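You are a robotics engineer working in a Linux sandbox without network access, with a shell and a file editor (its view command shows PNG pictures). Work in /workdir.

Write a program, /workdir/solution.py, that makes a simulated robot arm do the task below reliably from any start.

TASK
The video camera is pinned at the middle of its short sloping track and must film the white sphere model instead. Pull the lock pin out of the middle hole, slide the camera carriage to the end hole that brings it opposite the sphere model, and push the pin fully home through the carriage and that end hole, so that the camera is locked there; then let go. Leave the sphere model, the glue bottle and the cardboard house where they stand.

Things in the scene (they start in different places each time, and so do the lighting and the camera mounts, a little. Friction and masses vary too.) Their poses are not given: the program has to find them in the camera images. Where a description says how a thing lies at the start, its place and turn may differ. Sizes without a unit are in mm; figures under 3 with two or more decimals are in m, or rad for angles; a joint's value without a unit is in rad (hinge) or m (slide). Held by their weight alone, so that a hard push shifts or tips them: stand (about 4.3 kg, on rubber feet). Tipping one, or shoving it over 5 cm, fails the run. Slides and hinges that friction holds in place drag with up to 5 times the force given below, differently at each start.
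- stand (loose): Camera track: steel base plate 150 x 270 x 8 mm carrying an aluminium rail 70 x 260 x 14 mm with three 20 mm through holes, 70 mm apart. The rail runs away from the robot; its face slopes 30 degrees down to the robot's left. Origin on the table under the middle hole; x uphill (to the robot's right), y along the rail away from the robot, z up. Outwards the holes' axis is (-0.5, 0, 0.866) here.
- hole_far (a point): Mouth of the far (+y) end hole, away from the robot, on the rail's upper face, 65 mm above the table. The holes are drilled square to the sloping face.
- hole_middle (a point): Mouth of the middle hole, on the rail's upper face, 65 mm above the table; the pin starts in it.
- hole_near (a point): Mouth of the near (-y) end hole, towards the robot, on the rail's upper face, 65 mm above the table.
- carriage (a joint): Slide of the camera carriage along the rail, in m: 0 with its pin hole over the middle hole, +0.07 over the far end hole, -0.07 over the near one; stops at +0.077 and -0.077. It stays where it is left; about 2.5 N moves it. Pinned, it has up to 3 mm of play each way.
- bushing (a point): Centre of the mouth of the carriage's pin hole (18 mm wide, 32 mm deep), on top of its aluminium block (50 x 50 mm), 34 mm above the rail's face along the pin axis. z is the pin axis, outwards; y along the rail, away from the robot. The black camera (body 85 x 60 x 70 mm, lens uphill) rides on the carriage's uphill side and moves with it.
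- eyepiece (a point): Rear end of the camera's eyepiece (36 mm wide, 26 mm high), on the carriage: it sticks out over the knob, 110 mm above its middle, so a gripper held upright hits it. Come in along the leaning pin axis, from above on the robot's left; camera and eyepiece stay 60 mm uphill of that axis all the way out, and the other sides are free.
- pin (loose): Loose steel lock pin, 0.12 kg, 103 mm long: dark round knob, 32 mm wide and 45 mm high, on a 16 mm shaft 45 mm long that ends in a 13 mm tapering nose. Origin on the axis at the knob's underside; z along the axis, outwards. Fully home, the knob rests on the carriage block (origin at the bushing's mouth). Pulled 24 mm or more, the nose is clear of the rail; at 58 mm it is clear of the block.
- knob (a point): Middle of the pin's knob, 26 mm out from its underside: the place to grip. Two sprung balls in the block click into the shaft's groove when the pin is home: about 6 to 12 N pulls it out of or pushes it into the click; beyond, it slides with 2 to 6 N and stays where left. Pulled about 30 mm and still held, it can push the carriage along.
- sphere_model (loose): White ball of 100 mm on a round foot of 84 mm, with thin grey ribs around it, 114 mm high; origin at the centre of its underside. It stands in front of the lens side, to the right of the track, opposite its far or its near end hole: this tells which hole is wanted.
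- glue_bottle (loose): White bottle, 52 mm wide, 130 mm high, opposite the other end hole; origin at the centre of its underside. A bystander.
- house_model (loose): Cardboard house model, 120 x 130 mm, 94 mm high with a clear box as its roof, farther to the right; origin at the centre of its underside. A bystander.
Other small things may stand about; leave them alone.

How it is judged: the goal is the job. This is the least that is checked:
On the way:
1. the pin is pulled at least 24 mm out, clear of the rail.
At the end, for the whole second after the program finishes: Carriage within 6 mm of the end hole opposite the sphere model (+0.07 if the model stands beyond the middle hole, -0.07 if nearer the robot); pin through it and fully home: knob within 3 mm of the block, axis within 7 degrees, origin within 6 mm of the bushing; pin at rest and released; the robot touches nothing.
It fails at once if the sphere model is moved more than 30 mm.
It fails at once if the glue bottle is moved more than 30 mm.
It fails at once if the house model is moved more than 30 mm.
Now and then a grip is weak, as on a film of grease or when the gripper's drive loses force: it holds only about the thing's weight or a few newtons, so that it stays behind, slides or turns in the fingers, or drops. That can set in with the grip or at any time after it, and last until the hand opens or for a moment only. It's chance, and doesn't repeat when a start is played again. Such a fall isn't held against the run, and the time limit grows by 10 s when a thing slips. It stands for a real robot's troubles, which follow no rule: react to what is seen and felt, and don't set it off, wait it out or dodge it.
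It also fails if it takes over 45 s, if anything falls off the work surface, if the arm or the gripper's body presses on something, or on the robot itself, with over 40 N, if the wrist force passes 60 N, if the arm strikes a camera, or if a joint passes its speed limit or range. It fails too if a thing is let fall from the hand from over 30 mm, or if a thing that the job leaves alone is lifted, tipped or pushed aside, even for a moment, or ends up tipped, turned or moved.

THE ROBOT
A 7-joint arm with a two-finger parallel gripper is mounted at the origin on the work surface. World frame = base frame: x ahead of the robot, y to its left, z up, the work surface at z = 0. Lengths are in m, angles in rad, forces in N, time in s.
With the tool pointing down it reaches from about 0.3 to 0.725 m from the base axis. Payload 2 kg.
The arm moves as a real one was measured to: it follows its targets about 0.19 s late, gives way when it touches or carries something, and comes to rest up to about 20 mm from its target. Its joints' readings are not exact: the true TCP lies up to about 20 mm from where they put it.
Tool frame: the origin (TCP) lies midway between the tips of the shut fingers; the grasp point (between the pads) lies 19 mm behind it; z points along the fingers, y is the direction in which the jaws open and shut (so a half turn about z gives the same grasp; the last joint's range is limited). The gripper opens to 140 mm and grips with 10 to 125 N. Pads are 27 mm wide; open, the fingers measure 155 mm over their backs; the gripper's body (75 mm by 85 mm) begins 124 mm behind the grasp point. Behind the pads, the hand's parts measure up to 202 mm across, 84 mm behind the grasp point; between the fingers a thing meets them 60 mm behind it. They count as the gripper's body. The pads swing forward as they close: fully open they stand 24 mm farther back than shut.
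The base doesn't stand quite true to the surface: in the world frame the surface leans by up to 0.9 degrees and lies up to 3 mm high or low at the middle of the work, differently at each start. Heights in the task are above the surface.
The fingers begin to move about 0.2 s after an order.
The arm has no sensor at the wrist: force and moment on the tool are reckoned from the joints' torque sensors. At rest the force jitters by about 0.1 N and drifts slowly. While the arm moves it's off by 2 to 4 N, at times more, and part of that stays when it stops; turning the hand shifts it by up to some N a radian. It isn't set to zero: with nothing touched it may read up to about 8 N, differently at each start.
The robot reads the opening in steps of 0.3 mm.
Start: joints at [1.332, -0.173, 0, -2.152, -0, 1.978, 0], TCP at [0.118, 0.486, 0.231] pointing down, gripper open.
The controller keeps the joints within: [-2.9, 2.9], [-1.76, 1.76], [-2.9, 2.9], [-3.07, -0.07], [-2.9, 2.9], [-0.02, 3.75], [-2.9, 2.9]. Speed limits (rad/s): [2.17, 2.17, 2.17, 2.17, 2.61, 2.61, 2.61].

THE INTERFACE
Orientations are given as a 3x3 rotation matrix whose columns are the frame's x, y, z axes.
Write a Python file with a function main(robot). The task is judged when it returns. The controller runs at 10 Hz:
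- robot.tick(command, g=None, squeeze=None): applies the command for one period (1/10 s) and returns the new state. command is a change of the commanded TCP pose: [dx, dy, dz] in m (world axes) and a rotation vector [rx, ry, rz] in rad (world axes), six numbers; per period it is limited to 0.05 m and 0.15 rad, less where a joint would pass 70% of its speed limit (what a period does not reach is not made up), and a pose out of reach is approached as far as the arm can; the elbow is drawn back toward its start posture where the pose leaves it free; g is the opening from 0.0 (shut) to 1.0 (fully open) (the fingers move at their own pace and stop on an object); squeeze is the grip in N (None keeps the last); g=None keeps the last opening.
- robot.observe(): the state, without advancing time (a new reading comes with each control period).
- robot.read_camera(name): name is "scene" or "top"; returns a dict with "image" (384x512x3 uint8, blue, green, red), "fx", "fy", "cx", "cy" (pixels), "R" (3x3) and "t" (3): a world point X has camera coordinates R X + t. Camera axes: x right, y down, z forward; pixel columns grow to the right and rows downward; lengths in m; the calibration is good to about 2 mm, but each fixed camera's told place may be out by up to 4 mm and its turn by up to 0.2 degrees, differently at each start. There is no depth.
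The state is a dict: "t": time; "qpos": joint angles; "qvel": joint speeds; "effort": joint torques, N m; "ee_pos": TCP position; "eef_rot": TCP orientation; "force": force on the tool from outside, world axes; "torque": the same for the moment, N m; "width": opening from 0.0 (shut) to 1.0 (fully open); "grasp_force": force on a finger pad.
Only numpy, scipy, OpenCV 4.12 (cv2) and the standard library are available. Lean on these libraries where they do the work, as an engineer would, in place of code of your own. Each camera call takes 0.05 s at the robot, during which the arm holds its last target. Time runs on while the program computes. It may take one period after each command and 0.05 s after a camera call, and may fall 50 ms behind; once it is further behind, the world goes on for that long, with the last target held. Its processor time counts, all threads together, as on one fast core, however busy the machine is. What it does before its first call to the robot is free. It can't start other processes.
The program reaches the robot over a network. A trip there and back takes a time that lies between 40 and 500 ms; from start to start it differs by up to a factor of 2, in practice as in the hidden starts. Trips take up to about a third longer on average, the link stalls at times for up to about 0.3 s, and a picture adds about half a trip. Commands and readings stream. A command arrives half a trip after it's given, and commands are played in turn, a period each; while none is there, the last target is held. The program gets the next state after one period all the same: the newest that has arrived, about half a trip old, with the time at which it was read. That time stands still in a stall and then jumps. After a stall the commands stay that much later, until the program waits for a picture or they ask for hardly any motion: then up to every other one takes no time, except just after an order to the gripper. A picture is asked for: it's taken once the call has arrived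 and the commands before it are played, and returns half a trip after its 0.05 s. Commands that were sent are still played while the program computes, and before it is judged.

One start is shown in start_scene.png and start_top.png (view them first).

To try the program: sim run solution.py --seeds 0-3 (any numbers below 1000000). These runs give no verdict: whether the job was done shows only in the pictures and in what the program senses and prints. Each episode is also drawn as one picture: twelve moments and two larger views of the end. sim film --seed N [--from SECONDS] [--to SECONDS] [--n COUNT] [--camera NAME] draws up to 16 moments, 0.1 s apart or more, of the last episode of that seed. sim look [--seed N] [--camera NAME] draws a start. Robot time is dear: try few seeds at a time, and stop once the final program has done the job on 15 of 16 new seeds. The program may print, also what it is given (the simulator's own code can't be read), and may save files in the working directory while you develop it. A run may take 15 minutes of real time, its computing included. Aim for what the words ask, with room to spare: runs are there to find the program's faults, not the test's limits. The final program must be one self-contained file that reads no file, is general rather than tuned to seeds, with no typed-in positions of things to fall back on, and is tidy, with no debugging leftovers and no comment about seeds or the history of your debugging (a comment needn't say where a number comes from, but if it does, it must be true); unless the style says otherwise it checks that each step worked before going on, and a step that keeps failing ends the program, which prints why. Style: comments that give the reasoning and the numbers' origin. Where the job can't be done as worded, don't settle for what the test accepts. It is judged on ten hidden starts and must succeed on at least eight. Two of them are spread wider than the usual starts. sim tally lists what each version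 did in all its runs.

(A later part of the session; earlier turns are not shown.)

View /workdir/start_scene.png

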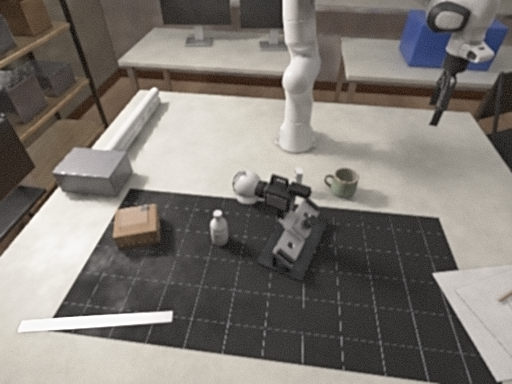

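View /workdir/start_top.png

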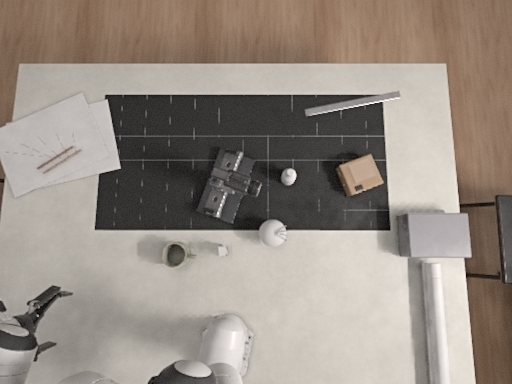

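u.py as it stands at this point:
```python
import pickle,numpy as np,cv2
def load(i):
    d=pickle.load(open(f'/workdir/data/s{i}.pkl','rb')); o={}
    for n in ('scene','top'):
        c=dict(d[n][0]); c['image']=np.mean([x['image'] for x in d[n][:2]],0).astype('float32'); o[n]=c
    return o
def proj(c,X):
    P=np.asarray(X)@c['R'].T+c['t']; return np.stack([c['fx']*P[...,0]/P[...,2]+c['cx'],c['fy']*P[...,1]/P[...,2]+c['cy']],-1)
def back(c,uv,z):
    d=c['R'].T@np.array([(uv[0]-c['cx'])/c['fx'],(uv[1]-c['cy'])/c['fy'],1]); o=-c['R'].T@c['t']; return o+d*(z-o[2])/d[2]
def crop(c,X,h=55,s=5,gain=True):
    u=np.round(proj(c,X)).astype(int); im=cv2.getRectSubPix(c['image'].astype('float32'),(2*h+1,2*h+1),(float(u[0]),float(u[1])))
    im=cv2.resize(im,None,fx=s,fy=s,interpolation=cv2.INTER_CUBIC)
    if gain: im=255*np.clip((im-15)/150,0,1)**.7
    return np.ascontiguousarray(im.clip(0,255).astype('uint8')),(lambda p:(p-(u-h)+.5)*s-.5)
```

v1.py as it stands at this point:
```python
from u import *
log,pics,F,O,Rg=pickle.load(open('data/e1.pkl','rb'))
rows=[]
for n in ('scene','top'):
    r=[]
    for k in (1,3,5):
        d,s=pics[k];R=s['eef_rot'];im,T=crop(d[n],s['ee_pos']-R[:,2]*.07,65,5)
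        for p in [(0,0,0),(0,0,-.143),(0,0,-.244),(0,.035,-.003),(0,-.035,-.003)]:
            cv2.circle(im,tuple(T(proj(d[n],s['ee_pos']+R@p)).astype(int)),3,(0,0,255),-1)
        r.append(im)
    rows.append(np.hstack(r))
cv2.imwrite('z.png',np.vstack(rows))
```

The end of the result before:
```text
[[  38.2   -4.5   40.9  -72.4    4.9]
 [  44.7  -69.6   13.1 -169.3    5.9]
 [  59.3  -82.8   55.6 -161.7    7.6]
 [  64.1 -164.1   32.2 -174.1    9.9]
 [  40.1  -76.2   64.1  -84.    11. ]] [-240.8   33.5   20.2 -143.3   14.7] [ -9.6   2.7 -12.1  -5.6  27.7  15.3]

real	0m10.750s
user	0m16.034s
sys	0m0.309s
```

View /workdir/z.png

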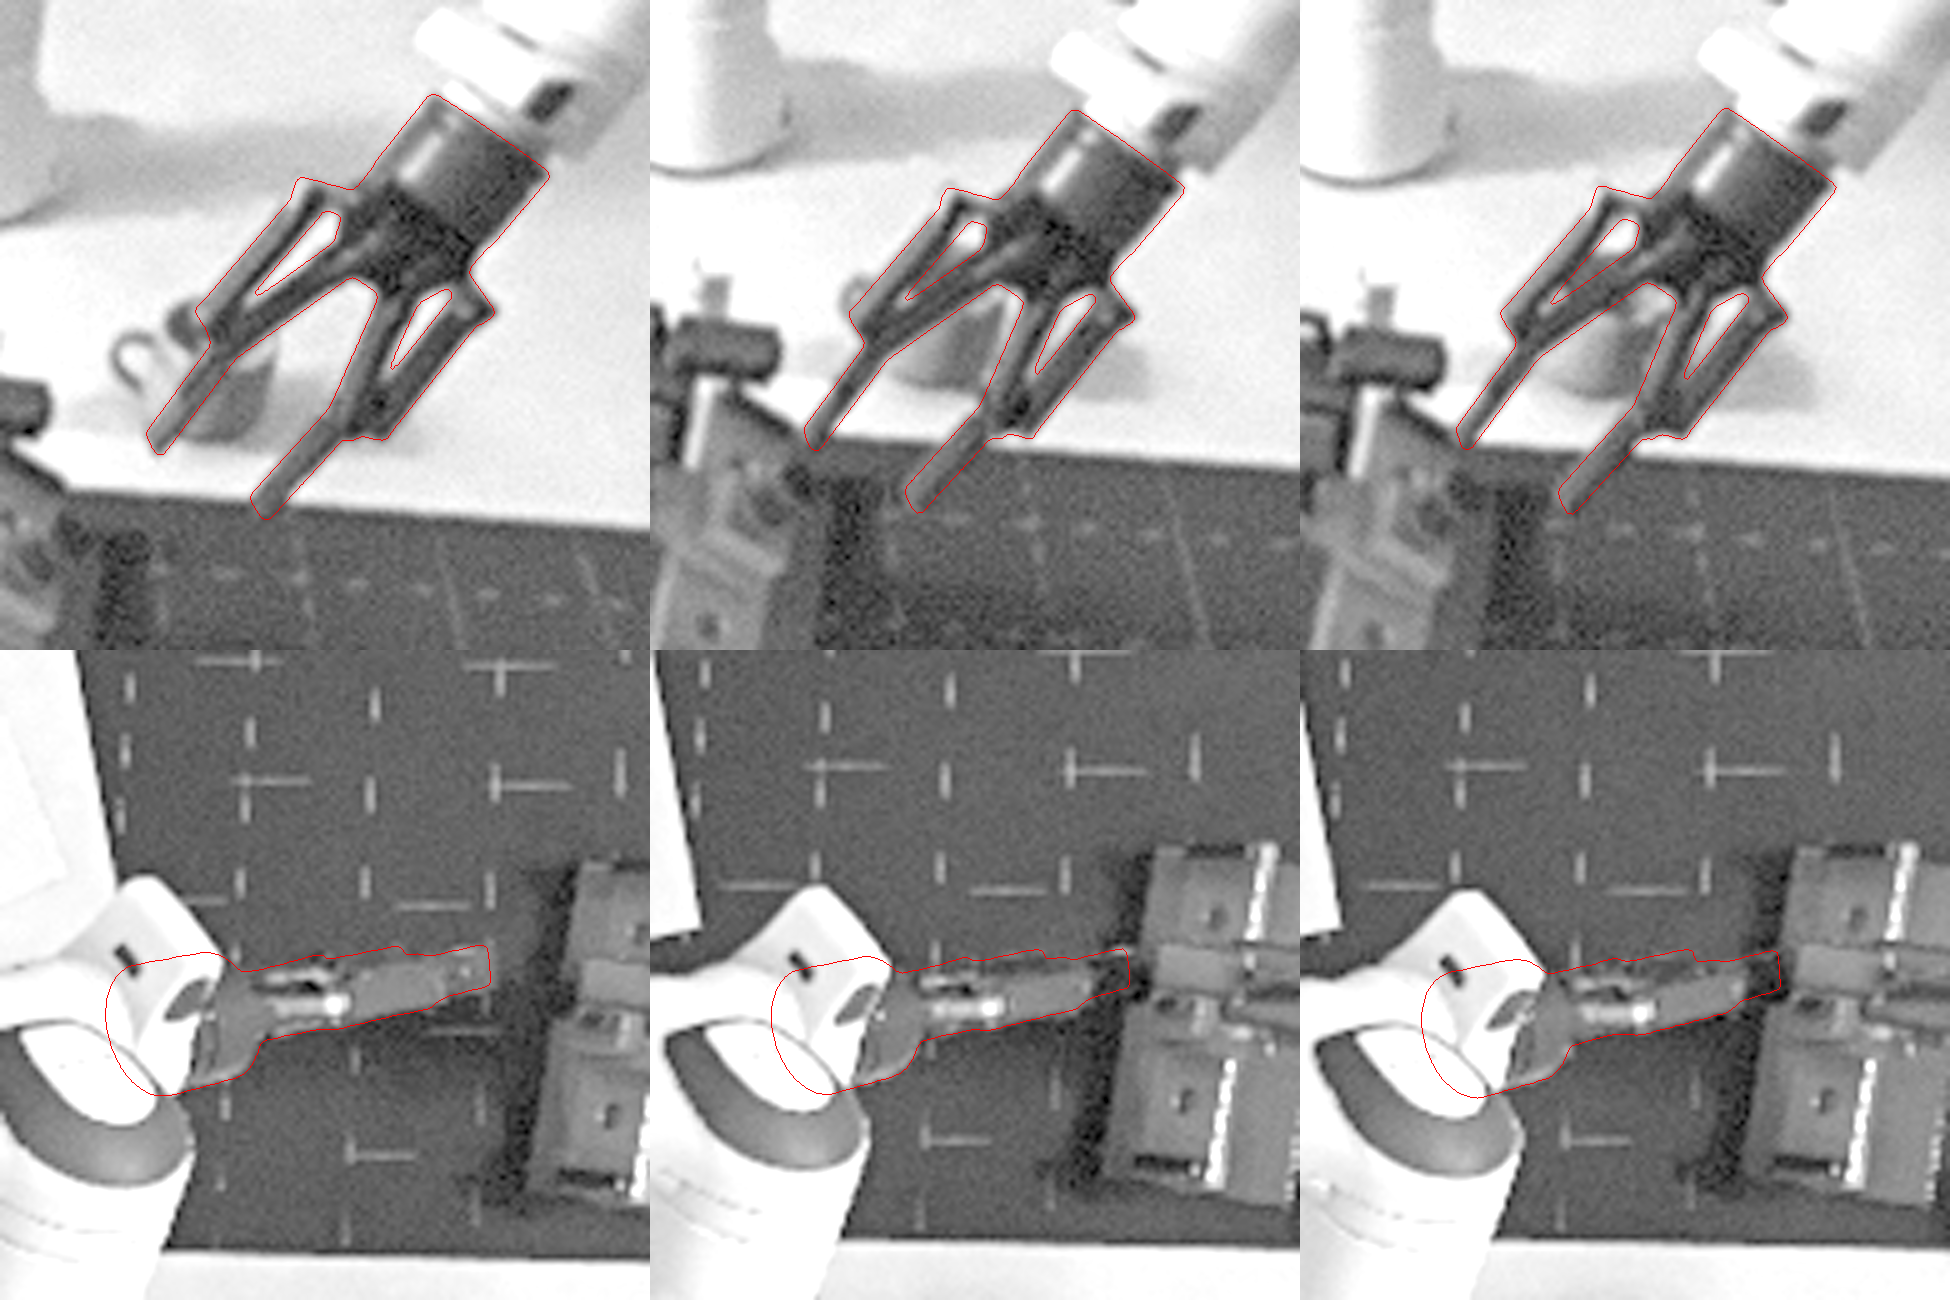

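```bash
cd /workdir; cat > vis.py <<'E'
"""Re-pin the video camera at the end hole opposite the sphere model.

1. Find the stand and the sphere by matching models of them to both cameras' pictures.
2. Hover over the pin and find the hand the same way, since the joints misplace it by up
   to 20 mm. Hand and stand are then seen side by side, so the cameras' errors cancel.
3. Grip the knob, pull, push the carriage along with the pin, and push the pin home.
4. Check by touch and sight. If a step failed, find carriage and pin anew and grip again.

Frames. Stand: as in the task. Rail: origin at the middle hole's mouth, x up the sloping
face, y along the rail, z out along the pin. Units are m, rad and N; shapes are in mm.
"""
import itertools

import cv2
import numpy as np
from scipy.spatial.transform import Rotation

cv2.setNumThreads(1)  # The time of all threads is charged, so more of them gain nothing.

# Geometry given in the task.
RAIL_AXES = Rotation.from_euler("y", -30, degrees=True).as_matrix()  # in the stand frame
RAIL_ORIGIN = np.array([0, 0, 0.065])
HOLE_PITCH = 0.070
BLOCK_TOP = 0.034
KNOB_HEIGHT = 0.045
KNOB_WIDTH = 0.032
BALL_RADIUS = 0.050
BALL_HEIGHT = 0.064  # of its centre: 114 mm less the radius
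X, Y, Z = np.eye(3)


class StepFailed(Exception):
    """A step's check did not pass; the message says why."""


def turn(rotvec):
    return Rotation.from_rotvec(rotvec).as_matrix()


def rotvec(matrix):
    return Rotation.from_matrix(matrix).as_rotvec()


def grid(*axes):
    return np.stack(np.meshgrid(*axes, indexing="ij"), -1).reshape(-1, len(axes))


def span(half, step):
    """Evenly spaced values from -half to half."""
    return np.linspace(-half, half, 2 * round(half / step) + 1)


# ------------------------------------------------------------------------------ shapes

class Prism:
    """Convex solid: an outline swept along a vector (mm), in the frame (axes, origin)."""

    def __init__(self, outline, sweep, axes=np.eye(3), origin=0):
        n = len(outline)
        self.corners = np.vstack([outline, np.add(outline, sweep)]) / 1000 @ axes.T + origin
        self.centre = self.corners.mean(0)
        self.faces = [list(range(n)), list(range(n, 2 * n))]
        self.edges = []  # (corner, corner, face, face)
        for i in range(n):
            j = (i + 1) % n
            self.faces.append([i, j, j + n, i + n])
            self.edges += [(i, j, 0, 2 + i), (i + n, j + n, 1, 2 + i), (j, j + n, 2 + i, 2 + j)]
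        a, b, c = self.corners[np.array([face[:3] for face in self.faces]).T]
        normals = np.cross(b - a, c - a)
        normals *= np.sign(np.sum(normals * (a - self.centre), 1))[:, None]
        self.normals = normals / np.linalg.norm(normals, axis=1)[:, None]
        self.levels = np.sum(self.normals * a, 1)

    def facing(self, eye):
        return self.normals @ eye > self.levels

    def hides(self, points, eye):
        """Which lines of sight cross the solid, shrunk a little so as to spare its own edges."""
        slope = (eye - points) @ self.normals.T + 1e-12
        cut = (self.levels - 3e-4 - points @ self.normals.T) / slope
        enter = np.where(slope < 0, cut, 0).max(1)
        return enter < np.where(slope > 0, cut, 1).min(1)


def box(x0, x1, y0, y1, z0, z1, *frame):
    return Prism([(x0, y0, z0), (x1, y0, z0), (x1, y1, z0), (x0, y1, z0)], Z * (z1 - z0), *frame)


def drum(radius, base, sweep, *frame):
    """Cylinder, as a 12-sided prism, whose axis is square to y."""
    side = np.cross(Y, sweep) / np.linalg.norm(sweep)
    angles = np.arange(12)[:, None] * np.pi / 6
    return Prism(base + radius * (np.cos(angles) * side + np.sin(angles) * Y), sweep, *frame)


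def link(side, y0, z0, y1, z1, thickness, width):
    """Bar of the finger on the given side, between two points of the tool's y-z plane."""
    a, b = np.array([[-width / 2, side * y0, z0], [-width / 2, side * y1, z1]])
    across = np.cross(X, b - a) / np.linalg.norm(b - a) * thickness / 2
    return Prism([a + across, b + across, b - across, a - across], X * width)


# Sizes that the task doesn't give were measured in camera pictures. The stand's parts are
# listed from the bottom up, the order in which they cover one another seen from above.
ON_RAIL = RAIL_AXES, RAIL_ORIGIN
TRACK = [
    box(-60, 90, -135, 135, 2, 10),                    # base plate
    box(-35, 35, -130, 130, -14, 0, *ON_RAIL),         # rail
    drum(10, (0, -70, -1), Z, *ON_RAIL),               # end holes
    drum(10, (0, 70, -1), Z, *ON_RAIL),
    box(-28, 28, -125, -113, 0, 10, *ON_RAIL),         # end stops
    box(-28, 28, 113, 125, 0, 10, *ON_RAIL),
]
CARRIAGE = [
    box(-42, 80, -36, 36, 2, 10, *ON_RAIL),            # saddle
    box(-25, 25, -25, 25, 10, 34, *ON_RAIL),           # block
    drum(16, (0, 0, 34), 45 * Z, *ON_RAIL),            # knob
    drum(24, (118, 0, 178), 36 * X),                   # lens
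    box(33, 118, -30, 30, 144, 214),                   # camera body
    box(44, 105, 30, 34, 153, 197),                    # its side screen
    box(-14, 38, -18, 18, 214, 238),                   # eyepiece
    box(45, 103, -6, 6, 236, 243),                     # handle
]
# The hand in the tool frame, half open.
HAND = [link(side, *bar) for side in (1, -1) for bar in (
    (39, -4.5, 41, -72, 7, 27),                        # pad
    (44, -70, 13, -170, 8, 35),                        # inner link
    (59, -83, 56, -162, 9, 27),                        # outer link
    (64, -164, 32, -174, 11, 22),                      # knuckle
    (40, -76, 65, -84, 12, 22),                        # pad carrier
)] + [
    drum(37.5, (0, 0, -242), 47 * Z),
    Prism([(-18, y, z) for y, z in ((35, -195), (35, -172), (20, -144),
                                    (-20, -144), (-35, -172), (-35, -195))], 36 * X),
]
WRIST = drum(75, (0, 0, -350), 95 * Z)  # roughly the white wrist, which may hide the hand


def edge_points(solids, eye, spacing):
    """Points, and the edges' directions there, on the solids' outlines as seen from eye."""
    points, directions = [], []
    for solid in solids:
        facing = solid.facing(eye)
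        for i, j, left, right in solid.edges:
            if facing[left] != facing[right]:
                along = solid.corners[j] - solid.corners[i]
                length = np.linalg.norm(along)
                count = round(length / spacing)
                points += [solid.corners[i] + along * (k + 0.5) / count for k in range(count)]
                directions += [along / length] * count
    points, directions = np.array(points), np.array(directions)
    seen = ~np.any([solid.hides(points, eye) for solid in solids], 0)
    return points[seen], directions[seen]


# ------------------------------------------------------------------------------ vision

def blur(image, sigma):
    return cv2.GaussianBlur(image, (0, 0), sigma)


def sample(image, pixels):
    return cv2.remap(image, pixels.astype(np.float32, copy=False), None, cv2.INTER_LINEAR)


def tone(grey):
    """Log brightness, in which shadows are offsets; the 20 tames the noise in the blacks."""
    return np.log(grey + 20)


class View:
    """One camera's calibration and the mean of some of its pictures, in grey."""

    def __init__(self, shots):
        shot = shots[0]
        self.grey = np.mean([s["image"] for s in shots], (0, 3), dtype=np.float32)
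        self.focal = shot["fx"]
        lens = np.array([[shot["fx"], 0, shot["cx"]], [0, shot["fy"], shot["cy"]], Z])
        self.matrix = lens @ shot["R"]
        self.eye = -np.transpose(shot["R"]) @ shot["t"]
        self.fields = {}

    def project(self, points):
        rays = (points - self.eye) @ self.matrix.T
        return rays[..., :2] / rays[..., 2:]

    def edge_field(self, sigma):
        """Gradient with its angle doubled, so that an edge's polarity doesn't matter. Its
        length saturates near 4 % a pixel: grey on black counts nearly as black on white."""
        if sigma not in self.fields:
            gy, gx = np.gradient(blur(tone(self.grey), sigma))
            size = np.hypot(gx, gy) + 1e-6
            doubled = np.dstack([gx * gx - gy * gy, 2 * gx * gy])
            self.fields[sigma] = doubled / (size * (size + 0.04))[..., None]
        return self.fields[sigma]

    def edge_match(self, solids, axes, origins, sigma=0.7, spacing=0.007):
        """How well (-1 to 1) the solids' outlines lie on edges, for each trial origin.
        The origins must lie close enough together to be seen from about the same side."""
        middle = origins.mean(0)
        points, directions = edge_points(solids, (self.eye - middle) @ axes, spacing)
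        points = points @ axes.T + middle
        tangent = self.project(points + 0.001 * directions @ axes.T) - self.project(points)
        angle = 2 * np.arctan2(tangent[:, 1], tangent[:, 0])
        expected = -np.c_[np.cos(angle), np.sin(angle)].astype(np.float32)
        rays = np.float32(self.matrix @ (points - self.eye).T)
        shifts = np.float32(self.matrix @ (origins - middle).T)
        u, v, depth = rays[:, None, :] + shifts[:, :, None]
        found = cv2.remap(self.edge_field(sigma), u / depth, v / depth, cv2.INTER_LINEAR)
        return found.reshape(len(origins), -1) @ expected.ravel() / len(points)


def best_match(views, solids, axes, origins):
    """The best mean edge match in the views, and the trial origin that gives it."""
    scores = np.mean([view.edge_match(solids, axes, origins) for view in views], 0)
    return scores.max(), origins[scores.argmax()]


class Painter:
    """Paints solids over a background, each face in the shade that it has in the view."""

    FINE = 3  # subpixels to a pixel

    def __init__(self, view, solids, pose, background=None, cover=None):
        self.view, self.solids = view, solids
        pixels = np.vstack([self.pixels(solid, pose) for solid in solids])
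        self.corner = np.maximum(pixels.min(0).astype(int) - 8, 0)
        end = pixels.max(0).astype(int) + 9
        window = np.s_[self.corner[1]:end[1], self.corner[0]:end[0]]
        self.grey = view.grey[window]
        self.size = self.grey.shape[::-1]
        eye = (view.eye - pose[1]) @ pose[0]
        self.fronts = [list(itertools.compress(s.faces, s.facing(eye))) for s in solids]
        if background is None:  # never seen: fill it in from the surroundings
            mask = np.uint8(self.shrink(np.float32(self.labels(pose))) > 0)
            mask = cv2.dilate(mask, np.ones((5, 5), np.uint8))
            behind = np.float32(cv2.inpaint(np.uint8(self.grey), mask, 2, cv2.INPAINT_NS))
        else:
            behind = background.grey[window]
        self.behind = behind ** 2  # light mixes in proportion to about the square of grey
        self.usable = np.ones_like(self.grey)
        if cover is not None:
            hull = cv2.convexHull(np.int32(self.pixels(cover, pose) - self.corner))
            cv2.fillConvexPoly(self.usable, hull, 0)

    def pixels(self, solid, pose):
        return self.view.project(solid.corners @ pose[0].T + pose[1])

    def shrink(self, fine):
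        return cv2.resize(fine, self.size, interpolation=cv2.INTER_AREA)

    def labels(self, pose):
        """The number of the face seen in each subpixel; 0 for the background."""
        image = np.zeros(np.multiply(self.grey.shape, self.FINE), np.uint8)
        number = itertools.count(1)
        for solid, fronts in zip(self.solids, self.fronts):
            fine = (self.pixels(solid, pose) - self.corner + 0.5) * self.FINE - 0.5
            fixed_point = np.int32(np.round(fine * 16))
            for face in fronts:
                cv2.fillConvexPoly(image, fixed_point[face], next(number), shift=4)
        return image

    def misfit(self, labels):
        light = blur(self.shrink(cv2.LUT(labels, self.shades ** 2)), 0.6)
        bare = blur(self.shrink(np.float32(labels == 0)), 0.6)
        return tone(np.sqrt(light + bare * self.behind)) - tone(self.grey)

    def adapt(self, pose):
        """Read the faces' shades off the picture and play down the pixels that don't fit."""
        labels = self.labels(pose)
        grey, usable = (cv2.resize(a, labels.shape[::-1]).ravel() for a in (self.grey, self.usable))
        sums, counts = (np.bincount(labels.ravel(), w, 256)
                        for w in (np.log(grey + 1) * usable, usable))
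        self.shades = np.float32(np.exp(sums / (counts + 1e-6)))
        self.shades[0] = 0
        self.weights = self.usable / (1 + (self.misfit(labels) / 0.2) ** 2)

    def residual(self, pose):
        """Weighted misfit, less its smooth part: that comes from shadows and sheen."""
        misfit = self.misfit(self.labels(pose))
        smooth = blur(misfit * self.weights, 3) / (blur(self.weights, 3) + 1e-3)
        return ((misfit - smooth) * np.sqrt(self.weights)).ravel()


def refine(painters, pose, spread):
    """Gauss-Newton fit of painted to seen pictures. A pose is (axes, origin); spread is
    how far it is expected to turn about each world axis."""
    def moved(change):
        return turn(change[3:]) @ pose[0], pose[1] + change[:3]

    def residual(change):
        # A pixel's misfit is taken as 0.2: more than its noise, as neighbours err together.
        seen = [painter.residual(moved(change)) / 0.2 for painter in painters]
        return np.concatenate(seen + [change[3:] / spread])

    probes = np.diag([0.001] * 3 + [0.008] * 3)  # each moves the outline by about a subpixel
    change = np.zeros(6)
    for step in range(9):
        for painter in painters:
            painter.adapt(moved(change))
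        if step % 3 == 0:  # the slopes are dear and change little
            slopes = np.array([residual(change + p) - residual(change - p) for p in probes]) / 2
        # Re-reading the shades takes up part of every step; overstepping makes up for it.
        change -= 1.5 * probes @ np.linalg.solve(slopes @ slopes.T, slopes @ residual(change))
    return moved(change)


def stand_axes(heading):
    """The stand frame when the rail points at this angle from the world's x axis."""
    return turn(Z * (heading - np.pi / 2))


def find_stand(views):
    """Pose of the stand, searched for wherever the arm could work on it."""
    solids = TRACK + CARRIAGE
    candidates = []
    for heading, side in itertools.product(span(0.9, 0.1), (-0.25, 0, 0.25)):
        origins = grid(0.55 + span(0.25, 0.007), side + span(0.16, 0.007), [0])
        scores = views[1].edge_match(solids, stand_axes(heading), origins, 1.1, 0.016)
        candidates.append((scores.max(), heading, origins[scores.argmax()]))
    candidates.sort(key=lambda c: -c[0])
    # Both cameras judge the top view's best guesses; the height takes up their disagreement.
    nearby = grid(span(0.009, 0.003), span(0.009, 0.003), span(0.016, 0.004))
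    score, origin, heading = max(
        (best_match(views, solids, stand_axes(heading + extra), origin + nearby) + (heading + extra,)
         for _, heading, origin in candidates[:6] for extra in span(0.035, 0.035)),
        key=lambda c: c[0])
    print("DBG stand", round(score, 3), origin.round(4), round(heading, 3), [round(float(c[0]), 2) for c in candidates[:8]])
    if score < 0.15:
        raise StepFailed("the stand is not in the pictures")
    pose = stand_axes(heading), origin
    # The surface leans by under a degree; the heading is free.
    return refine([Painter(view, solids, pose) for view in views], pose, [0.006, 0.006, 0.1])


def find_goal(views, stand):
    """Carriage position opposite the sphere: the end with a bright, round, 100 mm outline."""
    angles = np.linspace(0, 2 * np.pi, 40, endpoint=False)
    circle = np.c_[np.cos(angles), np.sin(angles)]
    expected = np.c_[np.cos(2 * angles), np.sin(2 * angles)]
    best = {}
    for end in (1, -1):
        places = grid(np.arange(0.12, 0.4, 0.004), end * np.arange(0.03, 0.2, 0.004), [BALL_HEIGHT])
        centres = places @ stand[0].T + stand[1]
        scores = 0
        for view in views:
            middle = view.project(centres)[:, None]
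            radius = view.focal * BALL_RADIUS / ((centres - view.eye) @ view.matrix[2])
            rim = radius[:, None, None] * circle
            roundness = np.sum(sample(view.edge_field(1.1), middle + rim) * expected, 2).mean(1)
            bright = np.mean(sample(view.grey, middle + 0.7 * rim) > 80, 1)  # the mat is darker
            scores = scores + roundness * bright / len(views)
        best[end] = scores.max()
        print("DBG ball", end, best[end].round(2), places[scores.argmax()].round(3))
    end = max(best, key=best.get)
    if best[end] < 1.15 * best[-end]:
        raise StepFailed("can't tell at which end the sphere model stands")
    return end * HOLE_PITCH


def find_hand(views, backgrounds, axes, tcp):
    """True pose of the half-open hand, near the pose that the joints give."""
    reach = span(0.033, 0.003)  # the joints' 20 mm and the cameras' errors
    origins = tcp + grid(reach, reach, reach)
    score, origin = best_match(views, HAND, axes, origins)
    print("DBG hand", round(score, 3), ((origin - tcp) * 1e3).round(1))
    if score < 0.15:
        raise StepFailed("the hand is not in the pictures where it should be")
    painters = []
    for view, background in zip(views, backgrounds):
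        eye = (view.eye - origin) @ axes
        far_first = sorted(HAND, key=lambda solid: -np.linalg.norm(solid.centre - eye))
        painters.append(Painter(view, far_first, (axes, origin), background, WRIST))
    return refine(painters, (axes, origin), [0.015] * 3)
E
cat > t1.py <<'E'
from vis import *
import u,pickle,time
def ov(c,v,solids,pose,ctr,h=55,s=4):
    im,T=u.crop(c,pose[1]+pose[0]@ctr,h,s);P,_=edge_points(solids,(v.eye-pose[1])@pose[0],.004)
    for p in T(v.project(P@pose[0].T+pose[1])): cv2.circle(im,tuple(np.round(p).astype(int)),1,(0,0,255),-1)
    return im
if __name__=='__main__':
  A=[]
  for i in range(16):
    d=pickle.load(open(f'data/s{i}.pkl','rb'));t=time.process_time();V=[View(d[n][:2]) for n in('scene','top')]
    p=find_stand(V);t1=time.process_time();g=find_goal(V,p);print('==',i,p[1].round(4),rotvec(p[0]@stand_axes(0).T).round(3),g,round(t1-t,2),round(time.process_time()-t1,2))
    if i in(0,1,5,6,9,10,14,15):A+=[ov(d[n][0],v,TRACK+CARRIAGE,p,[.04,0,.1],60) for n,v in zip(('scene','top'),V)]
  cv2.imwrite('z.png',np.vstack([np.hstack(A[i*4:i*4+4]) for i in range(4)]))
  log,pics,F,O,Rg=pickle.load(open('data/e1.pkl','rb'));B=[View([pics[0][0][n]]) for n in('scene','top')]
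  for k in(1,2,4,5):
    d,s=pics[k];t=time.process_time();p=find_hand([View([d[n]]) for n in('scene','top')],B,s['eef_rot'],s['ee_pos']);print(((p[1]-s['ee_pos'])*1e3).round(1),rotvec(p[0]@s['eef_rot'].T).round(3),time.process_time()-t)
E
OMP_NUM_THREADS=1 OPENBLAS_NUM_THREADS=1 python3 t1.py
```

View /workdir/z.png

```text
DBG stand 0.335 [0.6234 0.0805 0.016 ] -0.465 [0.29, 0.22, 0.22, 0.19, 0.17, 0.17, 0.16, 0.16]
DBG ball 1 0.1 [0.24  0.094 0.064]
DBG ball -1 0.5 [ 0.224 -0.094  0.064]
== 0 [0.6252 0.0781 0.0158] [-0.013  0.001 -0.48 ] -0.07 0.84 0.02
DBG stand 0.31 [ 0.5669  0.2748 -0.004 ] 0.065 [0.34, 0.26, 0.19, 0.15, 0.15, 0.14, 0.14, 0.13]
DBG ball 1 0.09 [0.256 0.11  0.064]
DBG ball -1 0.5 [ 0.248 -0.114  0.064]
== 1 [ 0.5646  0.2759 -0.0016] [0.02  0.01  0.078] -0.07 0.83 0.02
DBG stand 0.339 [0.6512 0.1153 0.008 ] -0.435 [0.26, 0.26, 0.22, 0.21, 0.18, 0.18, 0.16, 0.15]
DBG ball 1 0.75 [0.228 0.102 0.064]
DBG ball -1 0.09 [ 0.316 -0.198  0.064]
== 2 [0.6513 0.1154 0.0075] [-0.007 -0.004 -0.425] 0.07 0.71 0.02
DBG stand 0.344 [0.5569 0.0308 0.004 ] -0.135 [0.31, 0.25, 0.17, 0.16, 0.14, 0.14, 0.13, 0.13]
DBG ball 1 0.09 [0.224 0.114 0.064]
DBG ball -1 0.51 [ 0.244 -0.11   0.064]
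== 3 [5.594e-01 3.050e-02 4.000e-04] [-0.014 -0.018 -0.135] -0.07 0.7 0.02
DBG stand 0.337 [ 0.6442 -0.004   0.004 ] -0.435 [0.29, 0.22, 0.19, 0.18, 0.17, 0.14, 0.14, 0.14]
DBG ball 1 0.74 [0.236 0.118 0.064]
DBG ball -1 0.08 [ 0.34  -0.19   0.064]
== 4 [ 0.6434 -0.0059  0.0031] [-0.002  0.004 -0.434] 0.07 0.72 0.02
DBG stand 0.35 [0.4736 0.1292 0.004 ] -0.3 [0.38, 0.36, 0.3, 0.29, 0.2, 0.19, 0.18, 0.17]
DBG ball 1 0.63 [0.228 0.098 0.064]
DBG ball -1 0.18 [ 0.192 -0.078  0.064]
== 5 [0.4755 0.13   0.0042] [-0.004  0.    -0.316] 0.07 0.73 0.02
DBG stand 0.336 [ 0.5817 -0.0378  0.    ] -0.265 [0.27, 0.26, 0.14, 0.13, 0.13, 0.13, 0.13, 0.13]
DBG ball 1 0.12 [0.22  0.13  0.064]
DBG ball -1 0.37 [ 0.256 -0.122  0.064]
== 6 [ 0.5826 -0.0388  0.0014] [-0.004  0.008 -0.257] -0.07 0.72 0.02
DBG stand 0.309 [0.6056 0.0348 0.008 ] -0.335 [0.31, 0.25, 0.18, 0.16, 0.15, 0.14, 0.14, 0.14]
DBG ball 1 0.74 [0.256 0.118 0.064]
DBG ball -1 0.08 [ 0.304 -0.13   0.064]
== 7 [0.607  0.0335 0.0054] [-0.003 -0.012 -0.343] 0.07 0.8 0.02
DBG stand 0.381 [0.5877 0.1487 0.    ] -0.035 [0.39, 0.37, 0.25, 0.23, 0.23, 0.22, 0.17, 0.17]
DBG ball 1 0.11 [0.26  0.102 0.064]
DBG ball -1 0.65 [ 0.236 -0.118  0.064]
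== 8 [ 0.5871  0.1475 -0.002 ] [-0.005 -0.006 -0.012] -0.07 0.72 0.02
DBG stand 0.288 [0.6303 0.0427 0.008 ] 0.0 [0.26, 0.21, 0.15, 0.15, 0.15, 0.14, 0.13, 0.13]
DBG ball 1 0.1 [0.24  0.09  0.064]
DBG ball -1 0.6 [ 0.228 -0.126  0.064]
== 9 [0.6291 0.0441 0.0053] [-0.001  0.008 -0.015] -0.07 0.85 0.02
DBG stand 0.348 [ 0.55   -0.0487  0.    ] -0.4 [0.3, 0.16, 0.16, 0.15, 0.15, 0.14, 0.14, 0.13]
DBG ball 1 0.15 [0.396 0.134 0.064]
DBG ball -1 0.3 [ 0.244 -0.106  0.064]
== 10 [ 0.551  -0.0487  0.0013] [ 0.003  0.011 -0.393] -0.07 0.76 0.02
DBG stand 0.36 [0.55   0.0765 0.    ] -0.465 [0.29, 0.21, 0.19, 0.17, 0.16, 0.15, 0.14, 0.14]
DBG ball 1 0.09 [0.248 0.13  0.064]
DBG ball -1 0.25 [ 0.244 -0.106  0.064]
== 11 [ 0.5501  0.0765 -0.0023] [ 0.005 -0.007 -0.465] -0.07 0.74 0.02
DBG stand 0.357 [0.5917 0.2222 0.    ] -0.4 [0.37, 0.25, 0.22, 0.16, 0.16, 0.14, 0.14, 0.13]
DBG ball 1 0.1 [0.248 0.13  0.064]
DBG ball -1 0.46 [ 0.248 -0.122  0.064]
== 12 [ 0.5924  0.2206 -0.0038] [-0.014 -0.017 -0.381] -0.07 0.75 0.02
DBG stand 0.337 [0.6164 0.1913 0.008 ] -0.335 [0.3, 0.26, 0.15, 0.15, 0.15, 0.14, 0.14, 0.13]
DBG ball 1 0.77 [0.228 0.122 0.064]
DBG ball -1 0.1 [ 0.316 -0.186  0.064]
== 13 [0.6154 0.1913 0.0044] [-0.011 -0.002 -0.33 ] 0.07 0.74 0.02
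DBG stand 0.305 [0.6056 0.0447 0.    ] 0.035 [0.24, 0.2, 0.17, 0.17, 0.15, 0.14, 0.14, 0.14]
DBG ball 1 0.11 [0.272 0.11  0.064]
DBG ball -1 0.6 [ 0.232 -0.102  0.064]
== 14 [ 0.6067  0.0451 -0.0022] [-0.    -0.008  0.03 ] -0.07 0.74 0.02
DBG stand 0.323 [0.5778 0.243  0.004 ] -0.465 [0.27, 0.23, 0.18, 0.13, 0.12, 0.12, 0.12, 0.12]
DBG ball 1 0.75 [0.24  0.106 0.064]
DBG ball -1 0.13 [ 0.212 -0.174  0.064]
== 15 [0.5789 0.2443 0.0021] [-0.007 -0.006 -0.46 ] 0.07 0.78 0.02
DBG hand 0.37 [-6.  0. -9.]
[ -6.5   1.6 -10.2] [ 0.004  0.003 -0.005] 0.19244882000000096
DBG hand 0.284 [-6.  0. -9.]
[ -8.4   2.  -10.4] [ 0.015  0.006 -0.016] 0.14292876999999926
DBG hand 0.275 [-6.  0. -9.]
[-2.4  0.  -6.9] [-0.008 -0.019  0.009] 0.1425446800000003
DBG hand 0.237 [-15.   6. -15.]
[-14.9   3.  -15.5] [ 0.015 -0.01  -0.027] 0.13088328000000082
```

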